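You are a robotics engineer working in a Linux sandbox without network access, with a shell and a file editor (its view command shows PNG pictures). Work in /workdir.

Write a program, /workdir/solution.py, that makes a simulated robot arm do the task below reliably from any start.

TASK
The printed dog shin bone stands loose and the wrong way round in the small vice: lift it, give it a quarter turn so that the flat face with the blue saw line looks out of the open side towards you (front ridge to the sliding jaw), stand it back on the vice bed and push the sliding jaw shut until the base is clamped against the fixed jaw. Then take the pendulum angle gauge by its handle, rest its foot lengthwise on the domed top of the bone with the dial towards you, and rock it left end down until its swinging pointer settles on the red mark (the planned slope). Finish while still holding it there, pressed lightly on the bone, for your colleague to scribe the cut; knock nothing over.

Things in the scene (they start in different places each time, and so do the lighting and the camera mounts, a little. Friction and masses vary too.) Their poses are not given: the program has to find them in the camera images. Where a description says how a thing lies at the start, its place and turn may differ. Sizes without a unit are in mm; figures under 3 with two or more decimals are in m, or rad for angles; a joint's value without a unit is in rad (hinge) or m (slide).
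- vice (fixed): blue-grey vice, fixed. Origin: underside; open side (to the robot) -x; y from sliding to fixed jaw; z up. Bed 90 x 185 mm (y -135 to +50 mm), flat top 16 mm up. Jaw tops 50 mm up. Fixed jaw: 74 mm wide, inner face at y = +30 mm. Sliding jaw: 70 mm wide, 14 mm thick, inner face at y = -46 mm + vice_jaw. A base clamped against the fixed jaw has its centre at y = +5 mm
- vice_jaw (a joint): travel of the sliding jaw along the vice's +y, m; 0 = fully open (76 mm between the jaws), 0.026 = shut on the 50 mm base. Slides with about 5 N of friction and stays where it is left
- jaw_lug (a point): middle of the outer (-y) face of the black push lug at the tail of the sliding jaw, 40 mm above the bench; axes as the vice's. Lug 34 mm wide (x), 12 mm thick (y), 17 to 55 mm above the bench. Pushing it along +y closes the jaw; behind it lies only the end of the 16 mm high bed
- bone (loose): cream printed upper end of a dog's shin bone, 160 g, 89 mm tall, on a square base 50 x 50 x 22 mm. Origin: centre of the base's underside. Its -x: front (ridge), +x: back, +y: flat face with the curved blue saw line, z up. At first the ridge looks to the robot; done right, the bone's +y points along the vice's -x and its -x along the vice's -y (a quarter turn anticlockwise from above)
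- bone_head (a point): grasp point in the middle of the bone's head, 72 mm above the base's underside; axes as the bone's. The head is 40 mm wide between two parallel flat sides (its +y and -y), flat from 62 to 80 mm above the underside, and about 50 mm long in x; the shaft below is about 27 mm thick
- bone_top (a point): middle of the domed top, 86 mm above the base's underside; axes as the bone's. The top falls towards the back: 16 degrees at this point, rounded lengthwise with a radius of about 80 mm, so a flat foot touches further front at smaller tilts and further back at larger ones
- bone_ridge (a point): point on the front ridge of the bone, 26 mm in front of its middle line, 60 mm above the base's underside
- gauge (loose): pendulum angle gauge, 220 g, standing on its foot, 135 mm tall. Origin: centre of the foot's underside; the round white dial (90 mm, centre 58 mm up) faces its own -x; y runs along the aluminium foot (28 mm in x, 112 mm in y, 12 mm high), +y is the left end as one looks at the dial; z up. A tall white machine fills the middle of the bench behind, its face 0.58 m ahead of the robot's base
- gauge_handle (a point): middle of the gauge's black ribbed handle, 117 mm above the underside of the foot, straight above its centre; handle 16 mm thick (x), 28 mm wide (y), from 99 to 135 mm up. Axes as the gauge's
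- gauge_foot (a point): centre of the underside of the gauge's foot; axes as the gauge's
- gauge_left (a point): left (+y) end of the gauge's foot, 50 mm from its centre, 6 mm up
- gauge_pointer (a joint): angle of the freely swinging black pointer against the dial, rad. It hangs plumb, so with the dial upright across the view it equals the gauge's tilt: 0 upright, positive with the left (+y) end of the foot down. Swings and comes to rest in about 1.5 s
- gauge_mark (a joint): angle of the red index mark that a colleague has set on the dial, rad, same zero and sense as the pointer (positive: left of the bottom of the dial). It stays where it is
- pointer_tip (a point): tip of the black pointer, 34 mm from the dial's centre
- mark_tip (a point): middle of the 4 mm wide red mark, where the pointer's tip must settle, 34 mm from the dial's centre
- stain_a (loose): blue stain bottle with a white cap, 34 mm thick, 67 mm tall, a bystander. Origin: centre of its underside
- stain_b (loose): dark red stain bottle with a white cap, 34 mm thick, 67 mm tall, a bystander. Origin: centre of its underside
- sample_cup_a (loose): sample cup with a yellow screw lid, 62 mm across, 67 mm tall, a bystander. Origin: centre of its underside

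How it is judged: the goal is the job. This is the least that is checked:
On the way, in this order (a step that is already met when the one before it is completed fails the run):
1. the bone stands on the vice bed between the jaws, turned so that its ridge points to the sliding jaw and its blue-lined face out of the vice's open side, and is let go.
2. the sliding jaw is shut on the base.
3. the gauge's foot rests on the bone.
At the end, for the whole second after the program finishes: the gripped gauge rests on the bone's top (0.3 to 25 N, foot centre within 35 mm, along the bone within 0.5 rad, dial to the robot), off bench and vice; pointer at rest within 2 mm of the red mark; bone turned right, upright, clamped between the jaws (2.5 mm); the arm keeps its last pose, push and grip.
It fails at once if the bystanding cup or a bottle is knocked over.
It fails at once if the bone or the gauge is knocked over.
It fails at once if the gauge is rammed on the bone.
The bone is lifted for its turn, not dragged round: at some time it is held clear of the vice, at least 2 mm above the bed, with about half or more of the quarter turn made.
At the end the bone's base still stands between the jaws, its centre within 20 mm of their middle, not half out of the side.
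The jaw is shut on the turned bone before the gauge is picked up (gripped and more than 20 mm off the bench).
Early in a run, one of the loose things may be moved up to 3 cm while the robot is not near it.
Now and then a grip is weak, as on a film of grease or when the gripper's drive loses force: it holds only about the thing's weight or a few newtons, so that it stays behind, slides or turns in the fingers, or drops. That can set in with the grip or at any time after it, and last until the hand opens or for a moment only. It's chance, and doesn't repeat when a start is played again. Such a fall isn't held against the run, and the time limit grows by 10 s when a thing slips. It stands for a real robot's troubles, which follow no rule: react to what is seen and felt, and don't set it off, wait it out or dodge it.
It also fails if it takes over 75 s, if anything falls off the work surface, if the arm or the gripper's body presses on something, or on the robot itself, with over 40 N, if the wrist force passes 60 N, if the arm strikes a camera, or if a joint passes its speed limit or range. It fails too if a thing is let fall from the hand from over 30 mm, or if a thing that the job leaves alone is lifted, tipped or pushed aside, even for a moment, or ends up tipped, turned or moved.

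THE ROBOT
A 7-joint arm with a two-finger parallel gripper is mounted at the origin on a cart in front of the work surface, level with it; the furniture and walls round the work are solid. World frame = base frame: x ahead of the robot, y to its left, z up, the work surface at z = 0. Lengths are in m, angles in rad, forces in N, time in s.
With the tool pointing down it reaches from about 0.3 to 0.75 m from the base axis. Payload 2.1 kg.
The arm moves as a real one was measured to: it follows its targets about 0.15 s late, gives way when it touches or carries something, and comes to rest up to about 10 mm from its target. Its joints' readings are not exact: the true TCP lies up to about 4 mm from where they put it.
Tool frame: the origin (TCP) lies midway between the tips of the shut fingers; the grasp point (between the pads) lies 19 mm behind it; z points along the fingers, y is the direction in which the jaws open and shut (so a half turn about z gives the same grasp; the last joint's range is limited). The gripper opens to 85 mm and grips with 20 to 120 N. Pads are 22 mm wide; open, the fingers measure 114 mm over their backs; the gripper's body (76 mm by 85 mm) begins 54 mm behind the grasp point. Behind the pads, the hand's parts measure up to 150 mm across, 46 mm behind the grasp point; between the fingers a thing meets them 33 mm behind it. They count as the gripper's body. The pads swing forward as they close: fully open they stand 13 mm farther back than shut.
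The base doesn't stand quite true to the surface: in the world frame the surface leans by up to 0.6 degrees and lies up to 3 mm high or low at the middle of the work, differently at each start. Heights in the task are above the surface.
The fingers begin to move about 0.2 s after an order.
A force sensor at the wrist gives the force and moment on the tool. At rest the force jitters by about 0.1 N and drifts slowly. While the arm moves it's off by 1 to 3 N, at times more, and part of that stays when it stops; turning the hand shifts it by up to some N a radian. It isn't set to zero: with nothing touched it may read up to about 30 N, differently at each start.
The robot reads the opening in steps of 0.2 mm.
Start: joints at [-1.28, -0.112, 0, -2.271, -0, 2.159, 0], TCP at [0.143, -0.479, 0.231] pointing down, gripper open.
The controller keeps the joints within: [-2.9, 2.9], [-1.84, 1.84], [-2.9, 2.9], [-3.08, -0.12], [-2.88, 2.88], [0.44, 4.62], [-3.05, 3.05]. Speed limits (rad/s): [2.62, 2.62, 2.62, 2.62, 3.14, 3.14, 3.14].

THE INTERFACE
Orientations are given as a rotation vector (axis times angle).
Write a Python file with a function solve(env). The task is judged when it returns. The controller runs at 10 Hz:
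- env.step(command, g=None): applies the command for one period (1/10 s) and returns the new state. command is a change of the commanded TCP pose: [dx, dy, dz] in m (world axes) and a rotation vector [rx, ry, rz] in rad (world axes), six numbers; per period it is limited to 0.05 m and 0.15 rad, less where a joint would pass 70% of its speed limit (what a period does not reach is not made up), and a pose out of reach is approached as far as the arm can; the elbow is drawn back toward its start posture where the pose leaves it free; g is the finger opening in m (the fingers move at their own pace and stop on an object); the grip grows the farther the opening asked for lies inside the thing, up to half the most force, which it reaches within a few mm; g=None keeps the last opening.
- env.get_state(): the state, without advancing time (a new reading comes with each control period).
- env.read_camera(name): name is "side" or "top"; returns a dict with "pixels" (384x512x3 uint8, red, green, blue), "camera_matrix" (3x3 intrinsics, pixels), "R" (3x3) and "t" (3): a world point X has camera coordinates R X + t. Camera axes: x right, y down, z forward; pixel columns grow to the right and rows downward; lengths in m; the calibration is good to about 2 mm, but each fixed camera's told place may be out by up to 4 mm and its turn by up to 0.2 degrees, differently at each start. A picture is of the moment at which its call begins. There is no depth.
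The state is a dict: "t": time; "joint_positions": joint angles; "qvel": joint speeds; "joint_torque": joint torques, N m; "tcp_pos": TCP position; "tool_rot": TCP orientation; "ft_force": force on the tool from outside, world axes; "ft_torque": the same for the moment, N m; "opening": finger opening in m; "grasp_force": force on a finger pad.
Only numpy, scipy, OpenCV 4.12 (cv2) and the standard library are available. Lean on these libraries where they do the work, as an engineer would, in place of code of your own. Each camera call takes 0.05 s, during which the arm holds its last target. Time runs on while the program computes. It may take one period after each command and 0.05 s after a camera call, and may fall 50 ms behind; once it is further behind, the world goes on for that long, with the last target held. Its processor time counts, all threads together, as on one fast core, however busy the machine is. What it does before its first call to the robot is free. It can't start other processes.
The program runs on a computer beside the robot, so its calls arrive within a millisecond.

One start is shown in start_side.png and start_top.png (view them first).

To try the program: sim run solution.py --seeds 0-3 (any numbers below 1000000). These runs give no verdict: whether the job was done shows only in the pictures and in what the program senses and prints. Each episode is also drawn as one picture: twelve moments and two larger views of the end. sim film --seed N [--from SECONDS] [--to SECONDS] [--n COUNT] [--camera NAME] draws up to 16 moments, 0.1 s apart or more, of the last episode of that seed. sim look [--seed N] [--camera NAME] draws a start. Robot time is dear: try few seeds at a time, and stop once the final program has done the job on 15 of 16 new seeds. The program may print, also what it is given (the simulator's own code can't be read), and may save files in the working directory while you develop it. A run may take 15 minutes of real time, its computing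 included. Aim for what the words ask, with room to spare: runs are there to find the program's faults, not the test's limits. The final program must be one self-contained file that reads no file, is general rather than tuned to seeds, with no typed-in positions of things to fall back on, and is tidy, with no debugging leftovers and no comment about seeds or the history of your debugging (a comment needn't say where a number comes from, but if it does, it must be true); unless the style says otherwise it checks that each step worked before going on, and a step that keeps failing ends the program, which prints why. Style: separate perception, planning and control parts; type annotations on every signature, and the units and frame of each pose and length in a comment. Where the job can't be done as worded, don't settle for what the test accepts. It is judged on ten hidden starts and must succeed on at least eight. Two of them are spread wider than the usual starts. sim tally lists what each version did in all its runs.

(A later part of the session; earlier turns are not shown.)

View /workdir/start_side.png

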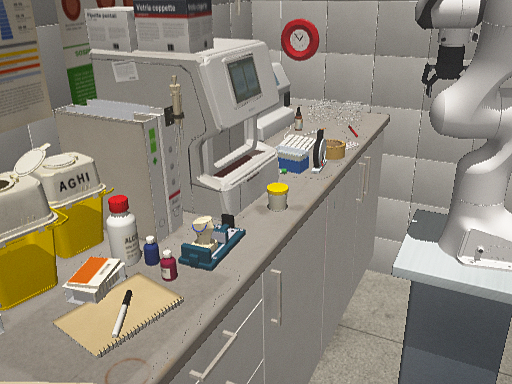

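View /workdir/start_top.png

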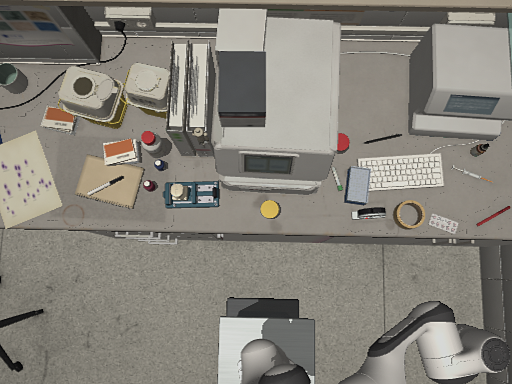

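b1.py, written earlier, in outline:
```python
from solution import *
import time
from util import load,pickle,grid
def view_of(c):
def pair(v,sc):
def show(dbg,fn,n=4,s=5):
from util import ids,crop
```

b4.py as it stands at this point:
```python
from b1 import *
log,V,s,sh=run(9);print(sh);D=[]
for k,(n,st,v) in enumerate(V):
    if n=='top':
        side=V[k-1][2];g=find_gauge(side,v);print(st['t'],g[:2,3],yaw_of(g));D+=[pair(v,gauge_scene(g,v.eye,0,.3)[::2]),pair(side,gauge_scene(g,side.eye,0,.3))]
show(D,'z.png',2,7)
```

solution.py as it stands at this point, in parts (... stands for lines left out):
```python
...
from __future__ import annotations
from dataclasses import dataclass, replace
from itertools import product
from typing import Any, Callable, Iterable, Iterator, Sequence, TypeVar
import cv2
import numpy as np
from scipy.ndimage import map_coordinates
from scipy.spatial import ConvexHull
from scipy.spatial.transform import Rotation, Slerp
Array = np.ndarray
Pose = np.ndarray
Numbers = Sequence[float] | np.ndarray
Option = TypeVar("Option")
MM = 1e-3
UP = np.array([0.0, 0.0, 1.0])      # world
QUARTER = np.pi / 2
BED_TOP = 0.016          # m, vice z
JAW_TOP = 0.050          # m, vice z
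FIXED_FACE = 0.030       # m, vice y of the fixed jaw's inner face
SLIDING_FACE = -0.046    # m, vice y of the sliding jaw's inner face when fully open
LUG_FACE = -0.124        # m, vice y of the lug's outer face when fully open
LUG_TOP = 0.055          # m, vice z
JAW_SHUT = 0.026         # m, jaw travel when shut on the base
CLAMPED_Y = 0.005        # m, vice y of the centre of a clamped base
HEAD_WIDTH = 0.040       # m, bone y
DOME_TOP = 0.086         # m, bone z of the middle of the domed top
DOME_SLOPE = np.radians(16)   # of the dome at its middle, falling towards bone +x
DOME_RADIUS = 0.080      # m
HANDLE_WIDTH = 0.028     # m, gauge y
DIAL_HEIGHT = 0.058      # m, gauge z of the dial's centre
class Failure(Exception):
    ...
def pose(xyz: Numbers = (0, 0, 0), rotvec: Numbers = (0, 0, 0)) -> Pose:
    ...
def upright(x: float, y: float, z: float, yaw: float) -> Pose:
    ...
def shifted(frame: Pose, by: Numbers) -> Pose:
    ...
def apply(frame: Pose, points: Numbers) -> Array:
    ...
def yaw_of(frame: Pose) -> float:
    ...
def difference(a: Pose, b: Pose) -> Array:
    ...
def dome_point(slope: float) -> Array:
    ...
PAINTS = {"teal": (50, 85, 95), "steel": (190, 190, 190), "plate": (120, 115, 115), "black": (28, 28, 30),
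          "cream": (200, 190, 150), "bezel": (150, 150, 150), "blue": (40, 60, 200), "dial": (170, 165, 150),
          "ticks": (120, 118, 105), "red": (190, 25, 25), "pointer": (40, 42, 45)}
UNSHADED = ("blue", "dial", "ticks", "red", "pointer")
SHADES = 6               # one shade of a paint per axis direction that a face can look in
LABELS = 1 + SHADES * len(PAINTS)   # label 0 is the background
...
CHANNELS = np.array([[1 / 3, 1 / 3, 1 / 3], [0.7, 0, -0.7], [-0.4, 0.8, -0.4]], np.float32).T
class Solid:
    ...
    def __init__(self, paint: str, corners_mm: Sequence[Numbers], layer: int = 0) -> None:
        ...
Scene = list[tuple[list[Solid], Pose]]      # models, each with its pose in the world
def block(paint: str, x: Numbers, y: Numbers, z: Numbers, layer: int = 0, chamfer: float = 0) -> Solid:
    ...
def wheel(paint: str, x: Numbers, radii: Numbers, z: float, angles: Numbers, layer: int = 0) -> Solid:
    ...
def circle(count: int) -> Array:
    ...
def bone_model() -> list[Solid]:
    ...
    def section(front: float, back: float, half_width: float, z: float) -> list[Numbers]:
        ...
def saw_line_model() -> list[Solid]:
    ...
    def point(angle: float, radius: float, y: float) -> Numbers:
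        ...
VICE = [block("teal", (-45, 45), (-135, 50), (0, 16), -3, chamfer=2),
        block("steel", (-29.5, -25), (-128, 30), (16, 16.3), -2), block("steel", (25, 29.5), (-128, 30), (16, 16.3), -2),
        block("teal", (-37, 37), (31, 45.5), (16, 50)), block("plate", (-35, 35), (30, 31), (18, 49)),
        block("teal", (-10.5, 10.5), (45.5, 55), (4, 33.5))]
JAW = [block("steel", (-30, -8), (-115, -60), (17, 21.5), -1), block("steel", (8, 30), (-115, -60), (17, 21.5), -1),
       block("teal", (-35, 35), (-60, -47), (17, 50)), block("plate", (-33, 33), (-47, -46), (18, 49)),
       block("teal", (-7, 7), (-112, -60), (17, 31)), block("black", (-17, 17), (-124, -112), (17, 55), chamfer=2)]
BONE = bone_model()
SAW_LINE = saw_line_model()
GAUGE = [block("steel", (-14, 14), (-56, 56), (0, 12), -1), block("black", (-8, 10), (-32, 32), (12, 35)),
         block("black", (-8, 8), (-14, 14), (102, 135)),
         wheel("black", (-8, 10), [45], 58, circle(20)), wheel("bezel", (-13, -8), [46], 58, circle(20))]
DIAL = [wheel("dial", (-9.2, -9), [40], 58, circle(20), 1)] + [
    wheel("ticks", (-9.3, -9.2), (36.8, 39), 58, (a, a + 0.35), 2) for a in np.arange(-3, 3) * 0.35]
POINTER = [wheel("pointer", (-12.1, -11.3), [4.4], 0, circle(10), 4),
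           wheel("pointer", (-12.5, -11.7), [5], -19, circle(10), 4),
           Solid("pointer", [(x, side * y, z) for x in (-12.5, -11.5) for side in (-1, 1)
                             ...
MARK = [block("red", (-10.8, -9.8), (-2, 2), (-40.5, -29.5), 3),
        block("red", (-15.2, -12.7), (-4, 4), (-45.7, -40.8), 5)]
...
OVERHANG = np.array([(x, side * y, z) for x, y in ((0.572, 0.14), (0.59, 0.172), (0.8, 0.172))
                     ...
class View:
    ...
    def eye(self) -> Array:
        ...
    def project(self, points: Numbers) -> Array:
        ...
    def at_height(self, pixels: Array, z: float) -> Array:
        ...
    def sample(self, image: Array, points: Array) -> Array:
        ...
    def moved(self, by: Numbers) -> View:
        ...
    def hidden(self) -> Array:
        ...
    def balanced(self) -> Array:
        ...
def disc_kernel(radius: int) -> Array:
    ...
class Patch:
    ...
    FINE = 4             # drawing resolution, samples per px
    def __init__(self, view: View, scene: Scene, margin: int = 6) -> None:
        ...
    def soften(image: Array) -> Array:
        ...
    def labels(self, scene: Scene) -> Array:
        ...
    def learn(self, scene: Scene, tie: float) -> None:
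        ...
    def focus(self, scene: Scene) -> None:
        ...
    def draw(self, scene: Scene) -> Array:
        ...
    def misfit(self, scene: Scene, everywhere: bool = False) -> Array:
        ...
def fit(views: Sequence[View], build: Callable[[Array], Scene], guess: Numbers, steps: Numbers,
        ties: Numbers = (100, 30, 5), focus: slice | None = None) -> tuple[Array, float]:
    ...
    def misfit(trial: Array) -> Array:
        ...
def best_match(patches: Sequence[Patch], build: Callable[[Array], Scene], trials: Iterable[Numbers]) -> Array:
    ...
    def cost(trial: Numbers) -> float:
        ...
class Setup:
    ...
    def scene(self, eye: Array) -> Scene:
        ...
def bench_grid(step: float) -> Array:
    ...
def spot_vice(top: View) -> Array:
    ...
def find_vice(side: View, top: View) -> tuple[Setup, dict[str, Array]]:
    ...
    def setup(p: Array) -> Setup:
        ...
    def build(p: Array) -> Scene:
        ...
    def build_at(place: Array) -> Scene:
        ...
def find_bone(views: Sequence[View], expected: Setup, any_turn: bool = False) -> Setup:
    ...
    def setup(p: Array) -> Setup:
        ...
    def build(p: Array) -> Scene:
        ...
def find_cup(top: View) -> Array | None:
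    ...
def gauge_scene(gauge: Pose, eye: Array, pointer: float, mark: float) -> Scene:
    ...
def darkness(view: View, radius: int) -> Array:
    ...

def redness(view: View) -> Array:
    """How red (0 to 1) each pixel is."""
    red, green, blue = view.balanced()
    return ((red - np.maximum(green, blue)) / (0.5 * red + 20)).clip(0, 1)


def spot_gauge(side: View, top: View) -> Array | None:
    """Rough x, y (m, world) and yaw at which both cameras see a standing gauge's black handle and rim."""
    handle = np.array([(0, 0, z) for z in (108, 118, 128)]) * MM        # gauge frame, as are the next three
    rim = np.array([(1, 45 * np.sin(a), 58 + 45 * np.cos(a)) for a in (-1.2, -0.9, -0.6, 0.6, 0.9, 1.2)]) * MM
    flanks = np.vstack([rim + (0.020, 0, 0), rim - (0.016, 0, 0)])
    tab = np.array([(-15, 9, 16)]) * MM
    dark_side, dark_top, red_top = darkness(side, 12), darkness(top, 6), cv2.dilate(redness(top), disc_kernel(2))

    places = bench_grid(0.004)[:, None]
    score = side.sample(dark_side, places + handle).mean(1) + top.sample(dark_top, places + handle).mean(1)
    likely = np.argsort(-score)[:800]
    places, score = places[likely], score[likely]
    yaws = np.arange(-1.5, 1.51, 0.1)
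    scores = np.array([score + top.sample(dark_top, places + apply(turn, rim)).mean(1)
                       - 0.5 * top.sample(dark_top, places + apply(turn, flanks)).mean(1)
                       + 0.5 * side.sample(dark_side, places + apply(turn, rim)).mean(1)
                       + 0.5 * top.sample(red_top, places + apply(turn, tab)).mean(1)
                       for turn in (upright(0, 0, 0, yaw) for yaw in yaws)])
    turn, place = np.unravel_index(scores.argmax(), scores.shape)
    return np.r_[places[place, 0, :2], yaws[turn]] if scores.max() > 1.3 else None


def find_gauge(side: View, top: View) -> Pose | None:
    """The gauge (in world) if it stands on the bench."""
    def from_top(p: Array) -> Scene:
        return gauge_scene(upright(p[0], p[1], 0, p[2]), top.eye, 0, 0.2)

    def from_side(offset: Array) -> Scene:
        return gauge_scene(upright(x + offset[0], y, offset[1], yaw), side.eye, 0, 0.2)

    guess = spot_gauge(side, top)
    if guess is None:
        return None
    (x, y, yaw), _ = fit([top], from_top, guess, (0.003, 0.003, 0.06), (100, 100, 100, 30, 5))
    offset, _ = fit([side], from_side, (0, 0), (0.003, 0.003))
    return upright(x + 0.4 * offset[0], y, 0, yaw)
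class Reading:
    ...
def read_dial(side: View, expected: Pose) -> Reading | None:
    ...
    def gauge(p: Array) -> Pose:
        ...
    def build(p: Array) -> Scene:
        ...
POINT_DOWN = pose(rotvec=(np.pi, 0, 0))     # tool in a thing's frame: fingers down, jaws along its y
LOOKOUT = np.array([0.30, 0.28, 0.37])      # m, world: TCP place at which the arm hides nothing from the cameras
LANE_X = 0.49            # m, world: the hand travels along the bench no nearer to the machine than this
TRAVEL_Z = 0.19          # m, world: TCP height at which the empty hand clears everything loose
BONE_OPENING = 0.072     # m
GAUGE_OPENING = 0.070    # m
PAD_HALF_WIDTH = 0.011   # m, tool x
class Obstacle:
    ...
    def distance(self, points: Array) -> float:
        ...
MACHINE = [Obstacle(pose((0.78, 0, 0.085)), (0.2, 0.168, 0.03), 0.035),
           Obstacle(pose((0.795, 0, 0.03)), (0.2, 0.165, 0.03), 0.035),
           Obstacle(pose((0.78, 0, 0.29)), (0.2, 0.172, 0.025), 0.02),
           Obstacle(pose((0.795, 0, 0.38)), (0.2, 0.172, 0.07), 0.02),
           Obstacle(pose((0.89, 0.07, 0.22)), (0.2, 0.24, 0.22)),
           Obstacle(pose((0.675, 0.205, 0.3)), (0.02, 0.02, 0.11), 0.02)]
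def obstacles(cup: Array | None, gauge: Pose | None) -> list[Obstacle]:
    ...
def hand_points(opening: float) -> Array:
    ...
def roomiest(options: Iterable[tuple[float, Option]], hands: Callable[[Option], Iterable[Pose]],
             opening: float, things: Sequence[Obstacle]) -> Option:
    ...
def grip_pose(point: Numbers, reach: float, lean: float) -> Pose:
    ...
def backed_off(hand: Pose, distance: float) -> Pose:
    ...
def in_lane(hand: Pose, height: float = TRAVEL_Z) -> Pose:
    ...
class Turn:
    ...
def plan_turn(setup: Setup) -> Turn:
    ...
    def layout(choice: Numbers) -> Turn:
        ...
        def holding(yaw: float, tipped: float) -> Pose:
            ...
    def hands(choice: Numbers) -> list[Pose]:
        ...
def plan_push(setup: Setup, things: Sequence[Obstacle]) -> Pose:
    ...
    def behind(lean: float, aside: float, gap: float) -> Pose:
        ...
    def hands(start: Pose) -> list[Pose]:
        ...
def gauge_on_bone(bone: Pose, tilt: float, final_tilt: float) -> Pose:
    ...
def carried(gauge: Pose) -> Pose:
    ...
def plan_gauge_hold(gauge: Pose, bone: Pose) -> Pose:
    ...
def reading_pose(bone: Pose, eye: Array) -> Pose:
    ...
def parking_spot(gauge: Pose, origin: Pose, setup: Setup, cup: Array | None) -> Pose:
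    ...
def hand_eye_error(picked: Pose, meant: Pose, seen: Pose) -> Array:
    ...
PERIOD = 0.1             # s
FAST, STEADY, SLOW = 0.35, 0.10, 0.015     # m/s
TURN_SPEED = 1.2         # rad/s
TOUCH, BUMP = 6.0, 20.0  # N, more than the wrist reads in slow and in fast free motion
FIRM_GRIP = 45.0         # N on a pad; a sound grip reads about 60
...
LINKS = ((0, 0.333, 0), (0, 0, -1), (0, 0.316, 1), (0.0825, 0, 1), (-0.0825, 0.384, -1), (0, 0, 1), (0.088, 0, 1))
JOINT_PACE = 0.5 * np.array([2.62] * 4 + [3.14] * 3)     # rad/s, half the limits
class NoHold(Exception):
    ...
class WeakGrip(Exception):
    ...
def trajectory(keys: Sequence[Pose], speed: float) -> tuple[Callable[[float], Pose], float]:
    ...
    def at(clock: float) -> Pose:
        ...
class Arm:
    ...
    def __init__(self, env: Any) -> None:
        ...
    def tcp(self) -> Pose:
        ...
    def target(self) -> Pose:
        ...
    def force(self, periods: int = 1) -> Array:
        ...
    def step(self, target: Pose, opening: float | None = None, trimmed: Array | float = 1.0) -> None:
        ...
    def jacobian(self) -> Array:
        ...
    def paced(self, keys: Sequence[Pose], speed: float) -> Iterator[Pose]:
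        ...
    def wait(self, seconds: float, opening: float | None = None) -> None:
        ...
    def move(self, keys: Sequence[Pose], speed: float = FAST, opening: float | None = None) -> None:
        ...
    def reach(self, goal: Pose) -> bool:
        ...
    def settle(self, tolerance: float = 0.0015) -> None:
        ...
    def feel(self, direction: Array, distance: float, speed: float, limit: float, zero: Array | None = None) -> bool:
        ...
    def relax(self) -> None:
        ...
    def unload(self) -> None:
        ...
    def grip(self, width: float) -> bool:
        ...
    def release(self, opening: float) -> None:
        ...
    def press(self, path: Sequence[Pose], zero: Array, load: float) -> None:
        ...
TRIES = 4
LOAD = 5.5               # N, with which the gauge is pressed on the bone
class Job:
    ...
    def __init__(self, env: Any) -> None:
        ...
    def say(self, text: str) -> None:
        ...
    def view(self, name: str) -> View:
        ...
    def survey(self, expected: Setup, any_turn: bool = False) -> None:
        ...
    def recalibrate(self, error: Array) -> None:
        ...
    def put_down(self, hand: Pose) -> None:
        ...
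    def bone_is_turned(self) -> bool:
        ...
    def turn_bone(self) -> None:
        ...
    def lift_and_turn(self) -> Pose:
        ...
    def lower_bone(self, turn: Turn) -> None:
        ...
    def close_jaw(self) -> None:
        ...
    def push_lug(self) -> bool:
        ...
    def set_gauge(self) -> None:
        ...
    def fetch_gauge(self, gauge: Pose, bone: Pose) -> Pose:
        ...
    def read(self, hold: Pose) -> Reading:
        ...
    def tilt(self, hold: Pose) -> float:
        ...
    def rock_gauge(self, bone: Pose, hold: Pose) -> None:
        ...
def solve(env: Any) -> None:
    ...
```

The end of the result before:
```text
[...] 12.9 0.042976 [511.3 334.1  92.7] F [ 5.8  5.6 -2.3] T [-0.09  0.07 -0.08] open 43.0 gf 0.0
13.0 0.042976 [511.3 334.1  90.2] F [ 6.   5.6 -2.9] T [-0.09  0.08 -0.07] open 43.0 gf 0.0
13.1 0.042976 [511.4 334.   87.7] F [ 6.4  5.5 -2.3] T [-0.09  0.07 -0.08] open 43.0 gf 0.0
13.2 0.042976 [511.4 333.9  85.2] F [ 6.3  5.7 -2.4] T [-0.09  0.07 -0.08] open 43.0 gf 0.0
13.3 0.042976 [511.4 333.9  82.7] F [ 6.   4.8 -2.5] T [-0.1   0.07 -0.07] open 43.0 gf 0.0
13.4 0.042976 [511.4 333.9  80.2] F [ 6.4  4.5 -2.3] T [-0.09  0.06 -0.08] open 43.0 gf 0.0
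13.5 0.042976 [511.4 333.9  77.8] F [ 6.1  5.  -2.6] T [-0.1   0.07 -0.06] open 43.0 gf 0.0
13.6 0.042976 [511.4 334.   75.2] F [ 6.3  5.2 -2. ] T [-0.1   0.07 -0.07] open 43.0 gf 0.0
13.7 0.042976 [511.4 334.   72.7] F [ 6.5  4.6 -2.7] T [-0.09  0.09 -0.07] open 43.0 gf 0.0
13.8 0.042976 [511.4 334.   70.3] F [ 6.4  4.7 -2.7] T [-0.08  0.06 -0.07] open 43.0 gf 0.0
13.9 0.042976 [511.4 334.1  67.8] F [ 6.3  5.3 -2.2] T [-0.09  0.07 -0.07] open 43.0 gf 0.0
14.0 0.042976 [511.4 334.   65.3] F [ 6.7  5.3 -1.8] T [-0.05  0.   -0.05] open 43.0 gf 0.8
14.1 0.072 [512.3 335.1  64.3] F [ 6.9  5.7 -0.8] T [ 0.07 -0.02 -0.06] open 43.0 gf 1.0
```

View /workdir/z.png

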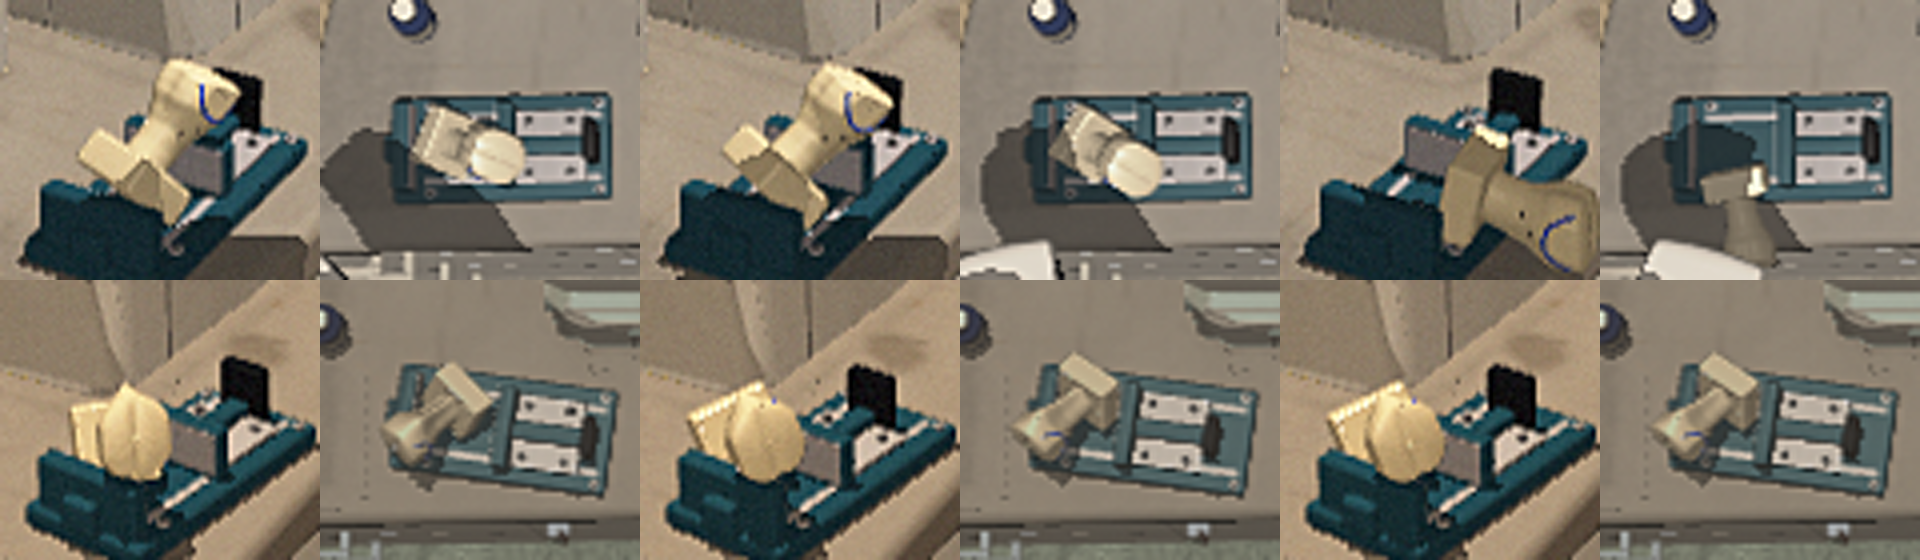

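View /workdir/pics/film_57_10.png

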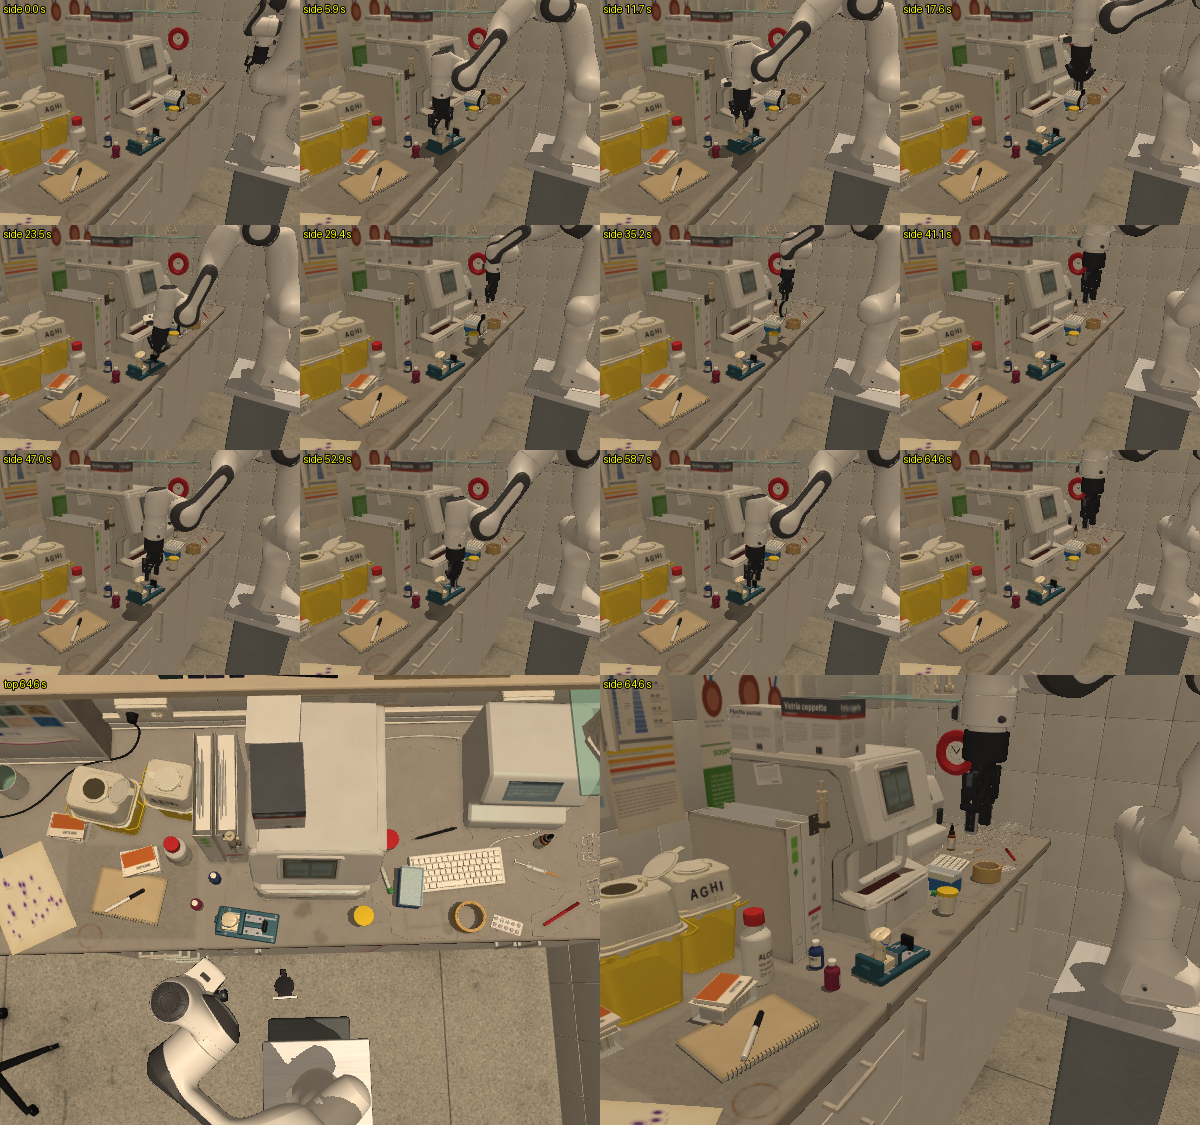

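```bash
cd /workdir; cat > b8.py <<'E'
from b1 import *
import solution as S,inspect,re
from multiprocessing import Pool
src=inspect.getsource(S.spot_gauge).replace("return np.r_[places[place, 0, :2], yaws[turn]] if scores.max() > 1.3 else None","return np.r_[places[place, 0, :2], yaws[turn]],scores.max(),top.sample(red_top, places[place] + apply(upright(0,0,0,yaws[turn]), tab))[0],side.sample(dark_side, places[place] + handle).mean()").replace("spot_gauge","sg");exec(src,S.__dict__)
def cream(v,setup):
    bone=[(BONE,setup.vice@setup.bone)];p=Patch(v,bone,margin=12);lab=p.labels(setup.scene(v.eye))
    c=1+SHADES*list(PAINTS).index('cream');m=cv2.resize(((lab>=c)&(lab<c+SHADES))*1.,p.shape[::-1],interpolation=cv2.INTER_AREA)
    r,g,b=v.balanced()[:,p.low[1]:p.low[1]+p.shape[0],p.low[0]:p.low[0]+p.shape[1]]
    y=((np.minimum(r,g)-b)/(g+20)>.04)&p.visible
    inner=cv2.erode((m>.9).astype(np.uint8),disc_kernel(1))>0;outer=cv2.dilate((m>.1).astype(np.uint8),disc_kernel(1))==0
    return y[inner&p.visible].mean(),(y&outer).sum()/m.sum()
def items():
    for i in range(40):yield ('s',i,0)
    for i in(2,3,6,9,21,23,32,38,18,10,14,17):
        for k in(1,2,3):yield('r',i,k)
def w(it):
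    if it[0]=='s':
        d=load(it[1]);top,side=view_of(d['top']),view_of(d['side']);s,sh=find_vice(side,top);top=top.moved(sh['top']);side=side.moved(sh['side'])
    else:
        log,V,s,sh=run(it[1]);ks=[k for k,(n,st,v) in enumerate(V) if n=='top']
        if it[2]>=len(ks):return
        side,top=V[ks[it[2]]-1][2],V[ks[it[2]]][2];s=replace(s,bone=upright(0,-.005,.016,QUARTER))
    b=find_bone([side,top],s,True);g=S.sg(side,top);G=find_gauge(side,top)
    return it,np.round([yaw_of(b.bone),*cream(side,b),*cream(top,b)],2),np.round(g[0],3),np.round(g[1:],2),np.r_[G[:2,3],yaw_of(G)].round(3)
with Pool(4) as p:
    for r in p.map(w,list(items())):
        if r:print(*r)
E
OMP_NUM_THREADS=1 python3 b8.py; python3 b4.py >/dev/null
```

View /workdir/z.png

```text
('s', 0, 0) [0.15 0.81 0.   0.93 0.  ] [ 0.484 -0.204  0.3  ] [3.2  0.55 0.93] [ 0.48  -0.207  0.297]
('s', 1, 0) [0.06 0.79 0.01 0.86 0.  ] [ 0.488 -0.284 -0.1  ] [3.05 0.51 0.96] [ 0.483 -0.295 -0.341]
('s', 2, 0) [0.04 0.69 0.   0.79 0.  ] [ 0.504 -0.288  0.   ] [3.35 0.98 0.91] [ 0.501 -0.292 -0.055]
('s', 3, 0) [0.09 0.8  0.01 0.85 0.  ] [ 0.472 -0.264  0.4  ] [3.09 0.42 0.96] [ 0.474 -0.272  0.277]
('s', 4, 0) [0.07 0.78 0.01 0.24 0.  ] [ 0.496 -0.188  0.   ] [2.97 0.59 0.87] [ 0.493 -0.2   -0.175]
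('s', 5, 0) [0.04 0.74 0.   0.04 0.  ] [ 0.508  0.    -0.5  ] [2.96 0.7  0.91] [ 0.506  0.001 -0.547]
('s', 6, 0) [0.13 0.77 0.   0.19 0.  ] [ 0.504 -0.216 -0.1  ] [2.88 0.73 0.96] [ 0.5   -0.218 -0.109]
('s', 7, 0) [0.01 0.23 0.   0.49 0.  ] [ 0.52  -0.072  0.7  ] [2.97 0.59 0.77] [ 0.526 -0.08   0.548]
('s', 8, 0) [-0.03  0.73  0.    0.3   0.  ] [ 0.496  0.012 -0.1  ] [2.98 0.76 0.8 ] [ 0.491  0.012 -0.111]
('s', 9, 0) [0.   0.73 0.   0.35 0.  ] [ 0.544 -0.096  0.6  ] [3.01 0.7  0.81] [ 0.548 -0.094  0.604]
('s', 10, 0) [0.01 0.96 0.   0.9  0.  ] [ 0.512 -0.264 -0.2  ] [2.78 0.64 0.78] [ 0.51  -0.264 -0.111]
('s', 11, 0) [0.08 0.95 0.01 0.8  0.  ] [ 0.488 -0.22   0.   ] [3.02 0.79 0.84] [ 0.484 -0.224  0.025]
('s', 12, 0) [0.11 0.77 0.   0.4  0.  ] [ 0.488 -0.252 -0.6  ] [3.1  0.64 0.94] [ 0.485 -0.25  -0.589]
('s', 13, 0) [0.1  0.79 0.01 0.9  0.  ] [ 0.512 -0.312  0.3  ] [2.96 0.64 0.94] [ 0.512 -0.321  0.094]
('s', 14, 0) [0.06 0.96 0.01 0.91 0.  ] [ 0.528 -0.12  -0.4  ] [3.13 0.87 0.93] [ 0.524 -0.119 -0.437]
('s', 15, 0) [0.02 0.78 0.   0.06 0.  ] [ 0.504 -0.324  0.5  ] [2.91 0.58 0.93] [ 0.507 -0.333  0.306]
('s', 16, 0) [-0.03  0.81  0.01  0.34  0.  ] [ 0.472 -0.3    0.   ] [3.25 0.87 0.96] [ 0.471 -0.31  -0.198]
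('s', 17, 0) [0.07 0.82 0.   0.48 0.  ] [ 0.52  -0.312 -0.2  ] [2.79 0.41 0.97] [ 0.513 -0.318 -0.283]
('s', 18, 0) [0.02 0.79 0.   0.94 0.  ] [ 0.488 -0.296  0.   ] [3.31 0.9  0.94] [ 0.484 -0.297  0.01 ]
('s', 19, 0) [-0.02  0.96  0.01  0.84  0.  ] [ 0.54 -0.14 -0.1 ] [3.   0.55 0.96] [ 0.536 -0.142 -0.092]
('s', 20, 0) [0.03 0.81 0.   0.99 0.  ] [ 0.484 -0.248 -0.3  ] [2.57 0.63 0.93] [ 0.478 -0.249 -0.337]
('s', 21, 0) [0.05 0.72 0.   0.38 0.  ] [ 0.488 -0.056  0.3  ] [3.05 0.64 0.93] [ 0.483 -0.059  0.304]
('s', 22, 0) [0.01 0.79 0.   0.3  0.  ] [ 0.508 -0.272  0.3  ] [3.06 0.7  0.83] [ 0.506 -0.276  0.326]
('s', 23, 0) [0.09 0.87 0.   0.95 0.  ] [0.52  0.028 0.6  ] [3.15 0.56 0.91] [0.525 0.031 0.619]
('s', 24, 0) [0.06 0.67 0.   0.19 0.  ] [ 0.48  -0.016  0.2  ] [3.01 0.57 0.96] [ 0.475 -0.019  0.165]
('s', 25, 0) [-0.02  0.9   0.    0.53  0.  ] [ 0.468 -0.216 -0.4  ] [2.62 0.73 0.84] [ 0.468 -0.216 -0.243]
('s', 26, 0) [0.04 0.77 0.01 0.74 0.  ] [ 0.544 -0.08  -0.2  ] [2.79 0.54 0.94] [ 0.539 -0.077 -0.177]
('s', 27, 0) [0.13 0.79 0.   0.69 0.  ] [ 0.488 -0.124 -0.2  ] [3.07 0.59 0.95] [ 0.483 -0.124 -0.223]
('s', 28, 0) [0.04 0.82 0.   0.72 0.  ] [ 0.476 -0.276  0.4  ] [3.29 0.85 0.94] [ 0.477 -0.285  0.246]
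('s', 29, 0) [-0.    0.95  0.    0.89  0.  ] [ 0.488 -0.208 -0.2  ] [3.   0.73 0.87] [ 0.481 -0.209 -0.221]
('s', 30, 0) [0.03 0.89 0.   0.94 0.  ] [ 0.476 -0.324  0.2  ] [3.32 0.74 0.94] [ 0.474 -0.333  0.165]
('s', 31, 0) [0.09 0.74 0.   0.36 0.  ] [ 0.476 -0.32   0.3  ] [3.02 0.6  0.94] [ 0.473 -0.322  0.328]
('s', 32, 0) [0.02 0.78 0.   0.09 0.  ] [ 0.468 -0.272  0.3  ] [3.17 0.73 0.85] [ 0.471 -0.273  0.228]
('s', 33, 0) [0.09 0.8  0.   0.34 0.  ] [ 0.496 -0.18  -0.1  ] [2.98 0.56 0.85] [ 0.49  -0.183 -0.062]
('s', 34, 0) [0.05 0.79 0.   0.19 0.  ] [ 0.46  -0.268  0.1  ] [2.7  0.58 0.85] [ 0.456 -0.277  0.02 ]
('s', 35, 0) [0.   0.73 0.01 0.7  0.  ] [ 0.524 -0.064  0.2  ] [2.94 0.68 0.93] [ 0.521 -0.068  0.203]
('s', 36, 0) [0.01 0.75 0.   0.17 0.  ] [ 0.464 -0.284  0.2  ] [2.88 0.67 0.88] [ 0.462 -0.296 -0.013]
('s', 37, 0) [0.01 0.79 0.   0.39 0.  ] [ 0.472 -0.324  0.   ] [3.05 0.67 0.83] [ 0.468 -0.328 -0.023]
('s', 38, 0) [0.17 0.62 0.   0.34 0.  ] [ 0.488 -0.328  0.2  ] [3.06 0.79 0.97] [ 0.485 -0.332  0.031]
('s', 39, 0) [0.07 0.75 0.   0.38 0.  ] [ 0.508 -0.036  0.   ] [2.8  0.57 0.78] [ 0.504 -0.035 -0.039]
('r', 2, 1) [1.58 0.52 0.   0.4  0.  ] [ 0.516 -0.28   0.1  ] [3.28 0.89 0.92] [ 0.516 -0.281 -0.06 ]
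('r', 2, 2) [1.71 0.51 0.   0.35 0.  ] [ 0.516 -0.28   0.1  ] [3.28 0.88 0.92] [ 0.516 -0.281 -0.061]
('r', 3, 1) [1.55 0.64 0.   0.78 0.  ] [ 0.492 -0.28   0.3  ] [3.07 0.64 0.95] [ 0.495 -0.28   0.27 ]
('r', 3, 2) [1.63 0.6  0.01 0.83 0.  ] [ 0.492 -0.272  0.4  ] [3.08 0.33 0.96] [ 0.495 -0.28   0.272]
('r', 6, 1) [1.57 0.64 0.   0.11 0.  ] [ 0.528 -0.22  -0.1  ] [2.75 0.46 0.96] [ 0.524 -0.221 -0.109]
('r', 6, 2) [1.63 0.58 0.   0.12 0.  ] [ 0.528 -0.22  -0.1  ] [2.76 0.47 0.96] [ 0.524 -0.221 -0.109]
('r', 9, 1) [1.56 0.57 0.   0.25 0.  ] [ 0.564 -0.092  0.3  ] [2.9  0.78 0.83] [ 0.565 -0.089  0.455]
('r', 9, 2) [1.59 0.6  0.   0.34 0.  ] [ 0.564 -0.092  0.3  ] [2.9  0.77 0.83] [ 0.565 -0.089  0.455]
('r', 9, 3) [1.67 0.54 0.   0.36 0.  ] [ 0.568 -0.1    0.3  ] [2.9  0.77 0.82] [ 0.573 -0.103  0.445]
('r', 21, 1) [1.61 0.57 0.   0.59 0.  ] [ 0.504 -0.084  0.3  ] [3.07 0.72 0.92] [ 0.499 -0.085  0.302]
('r', 21, 2) [1.59 0.56 0.   0.62 0.  ] [ 0.504 -0.084  0.3  ] [3.07 0.71 0.92] [ 0.499 -0.085  0.301]
('r', 23, 1) [1.64 0.92 0.   0.87 0.  ] [0.536 0.012 0.7  ] [3.15 0.65 0.91] [0.536 0.009 0.619]
('r', 23, 2) [1.76 0.88 0.   0.83 0.  ] [0.536 0.012 0.7  ] [3.15 0.65 0.91] [0.535 0.009 0.615]
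('r', 23, 3) [1.76 0.81 0.   0.8  0.  ] [0.532 0.004 0.6  ] [3.15 0.48 0.96] [0.539 0.004 0.568]
('r', 32, 1) [1.63 0.55 0.   0.05 0.  ] [ 0.492 -0.256  0.4  ] [3.14 0.6  0.85] [ 0.495 -0.265  0.228]
('r', 32, 2) [1.63 0.58 0.   0.01 0.  ] [ 0.492 -0.256  0.4  ] [3.13 0.59 0.85] [ 0.495 -0.265  0.226]
('r', 38, 1) [1.59 0.04 0.   0.11 0.  ] [ 0.516 -0.344  0.   ] [3.01 0.8  0.97] [ 0.511 -0.345  0.046]
('r', 38, 2) [1.66 0.04 0.   0.06 0.  ] [ 0.516 -0.34   0.1  ] [3.   0.79 0.95] [ 0.511 -0.345  0.045]
('r', 18, 1) [1.63 0.62 0.01 0.91 0.  ] [ 0.492 -0.268  0.   ] [3.31 0.85 0.96] [ 0.487 -0.267  0.011]
('r', 18, 2) [1.62 0.6  0.01 0.88 0.  ] [ 0.492 -0.268  0.   ] [3.3  0.85 0.96] [ 0.487 -0.267  0.011]
('r', 18, 3) [1.62 0.59 0.01 0.93 0.  ] [ 0.488 -0.252  0.2  ] [3.2  0.77 0.94] [ 0.49  -0.261 -0.012]
('r', 10, 1) [1.62 0.73 0.   0.83 0.  ] [ 0.52  -0.284 -0.1  ] [2.95 0.82 0.8 ] [ 0.518 -0.284 -0.115]
('r', 10, 2) [1.63 0.73 0.   0.89 0.  ] [ 0.52  -0.284 -0.1  ] [2.95 0.82 0.81] [ 0.518 -0.284 -0.113]
('r', 10, 3) [1.64 0.8  0.   0.9  0.  ] [0.424 0.284 0.   ] [1.57 0.   0.59] [0.42  0.291 0.018]
('r', 14, 1) [1.06 0.62 0.19 0.83 0.25] [ 0.54  -0.124 -0.5  ] [3.15 0.82 0.94] [ 0.545 -0.125 -0.452]
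('r', 14, 2) [0.5  0.63 0.23 0.84 0.27] [ 0.54  -0.124 -0.5  ] [3.14 0.82 0.93] [ 0.545 -0.125 -0.451]
('r', 14, 3) [1.53 0.29 0.31 0.07 0.34] [ 0.54  -0.124 -0.5  ] [3.14 0.82 0.94] [ 0.545 -0.125 -0.45 ]
('r', 17, 1) [1.68 0.41 0.12 0.65 0.29] [ 0.516 -0.336 -0.2  ] [2.75 0.46 0.93] [ 0.513 -0.336 -0.248]
('r', 17, 2) [1.69 0.42 0.15 0.73 0.58] [ 0.516 -0.336 -0.2  ] [2.75 0.46 0.93] [ 0.513 -0.336 -0.248]
('r', 17, 3) [1.69 0.43 0.16 0.66 0.54] [ 0.516 -0.336 -0.2  ] [2.75 0.46 0.93] [ 0.513 -0.336 -0.249]
```

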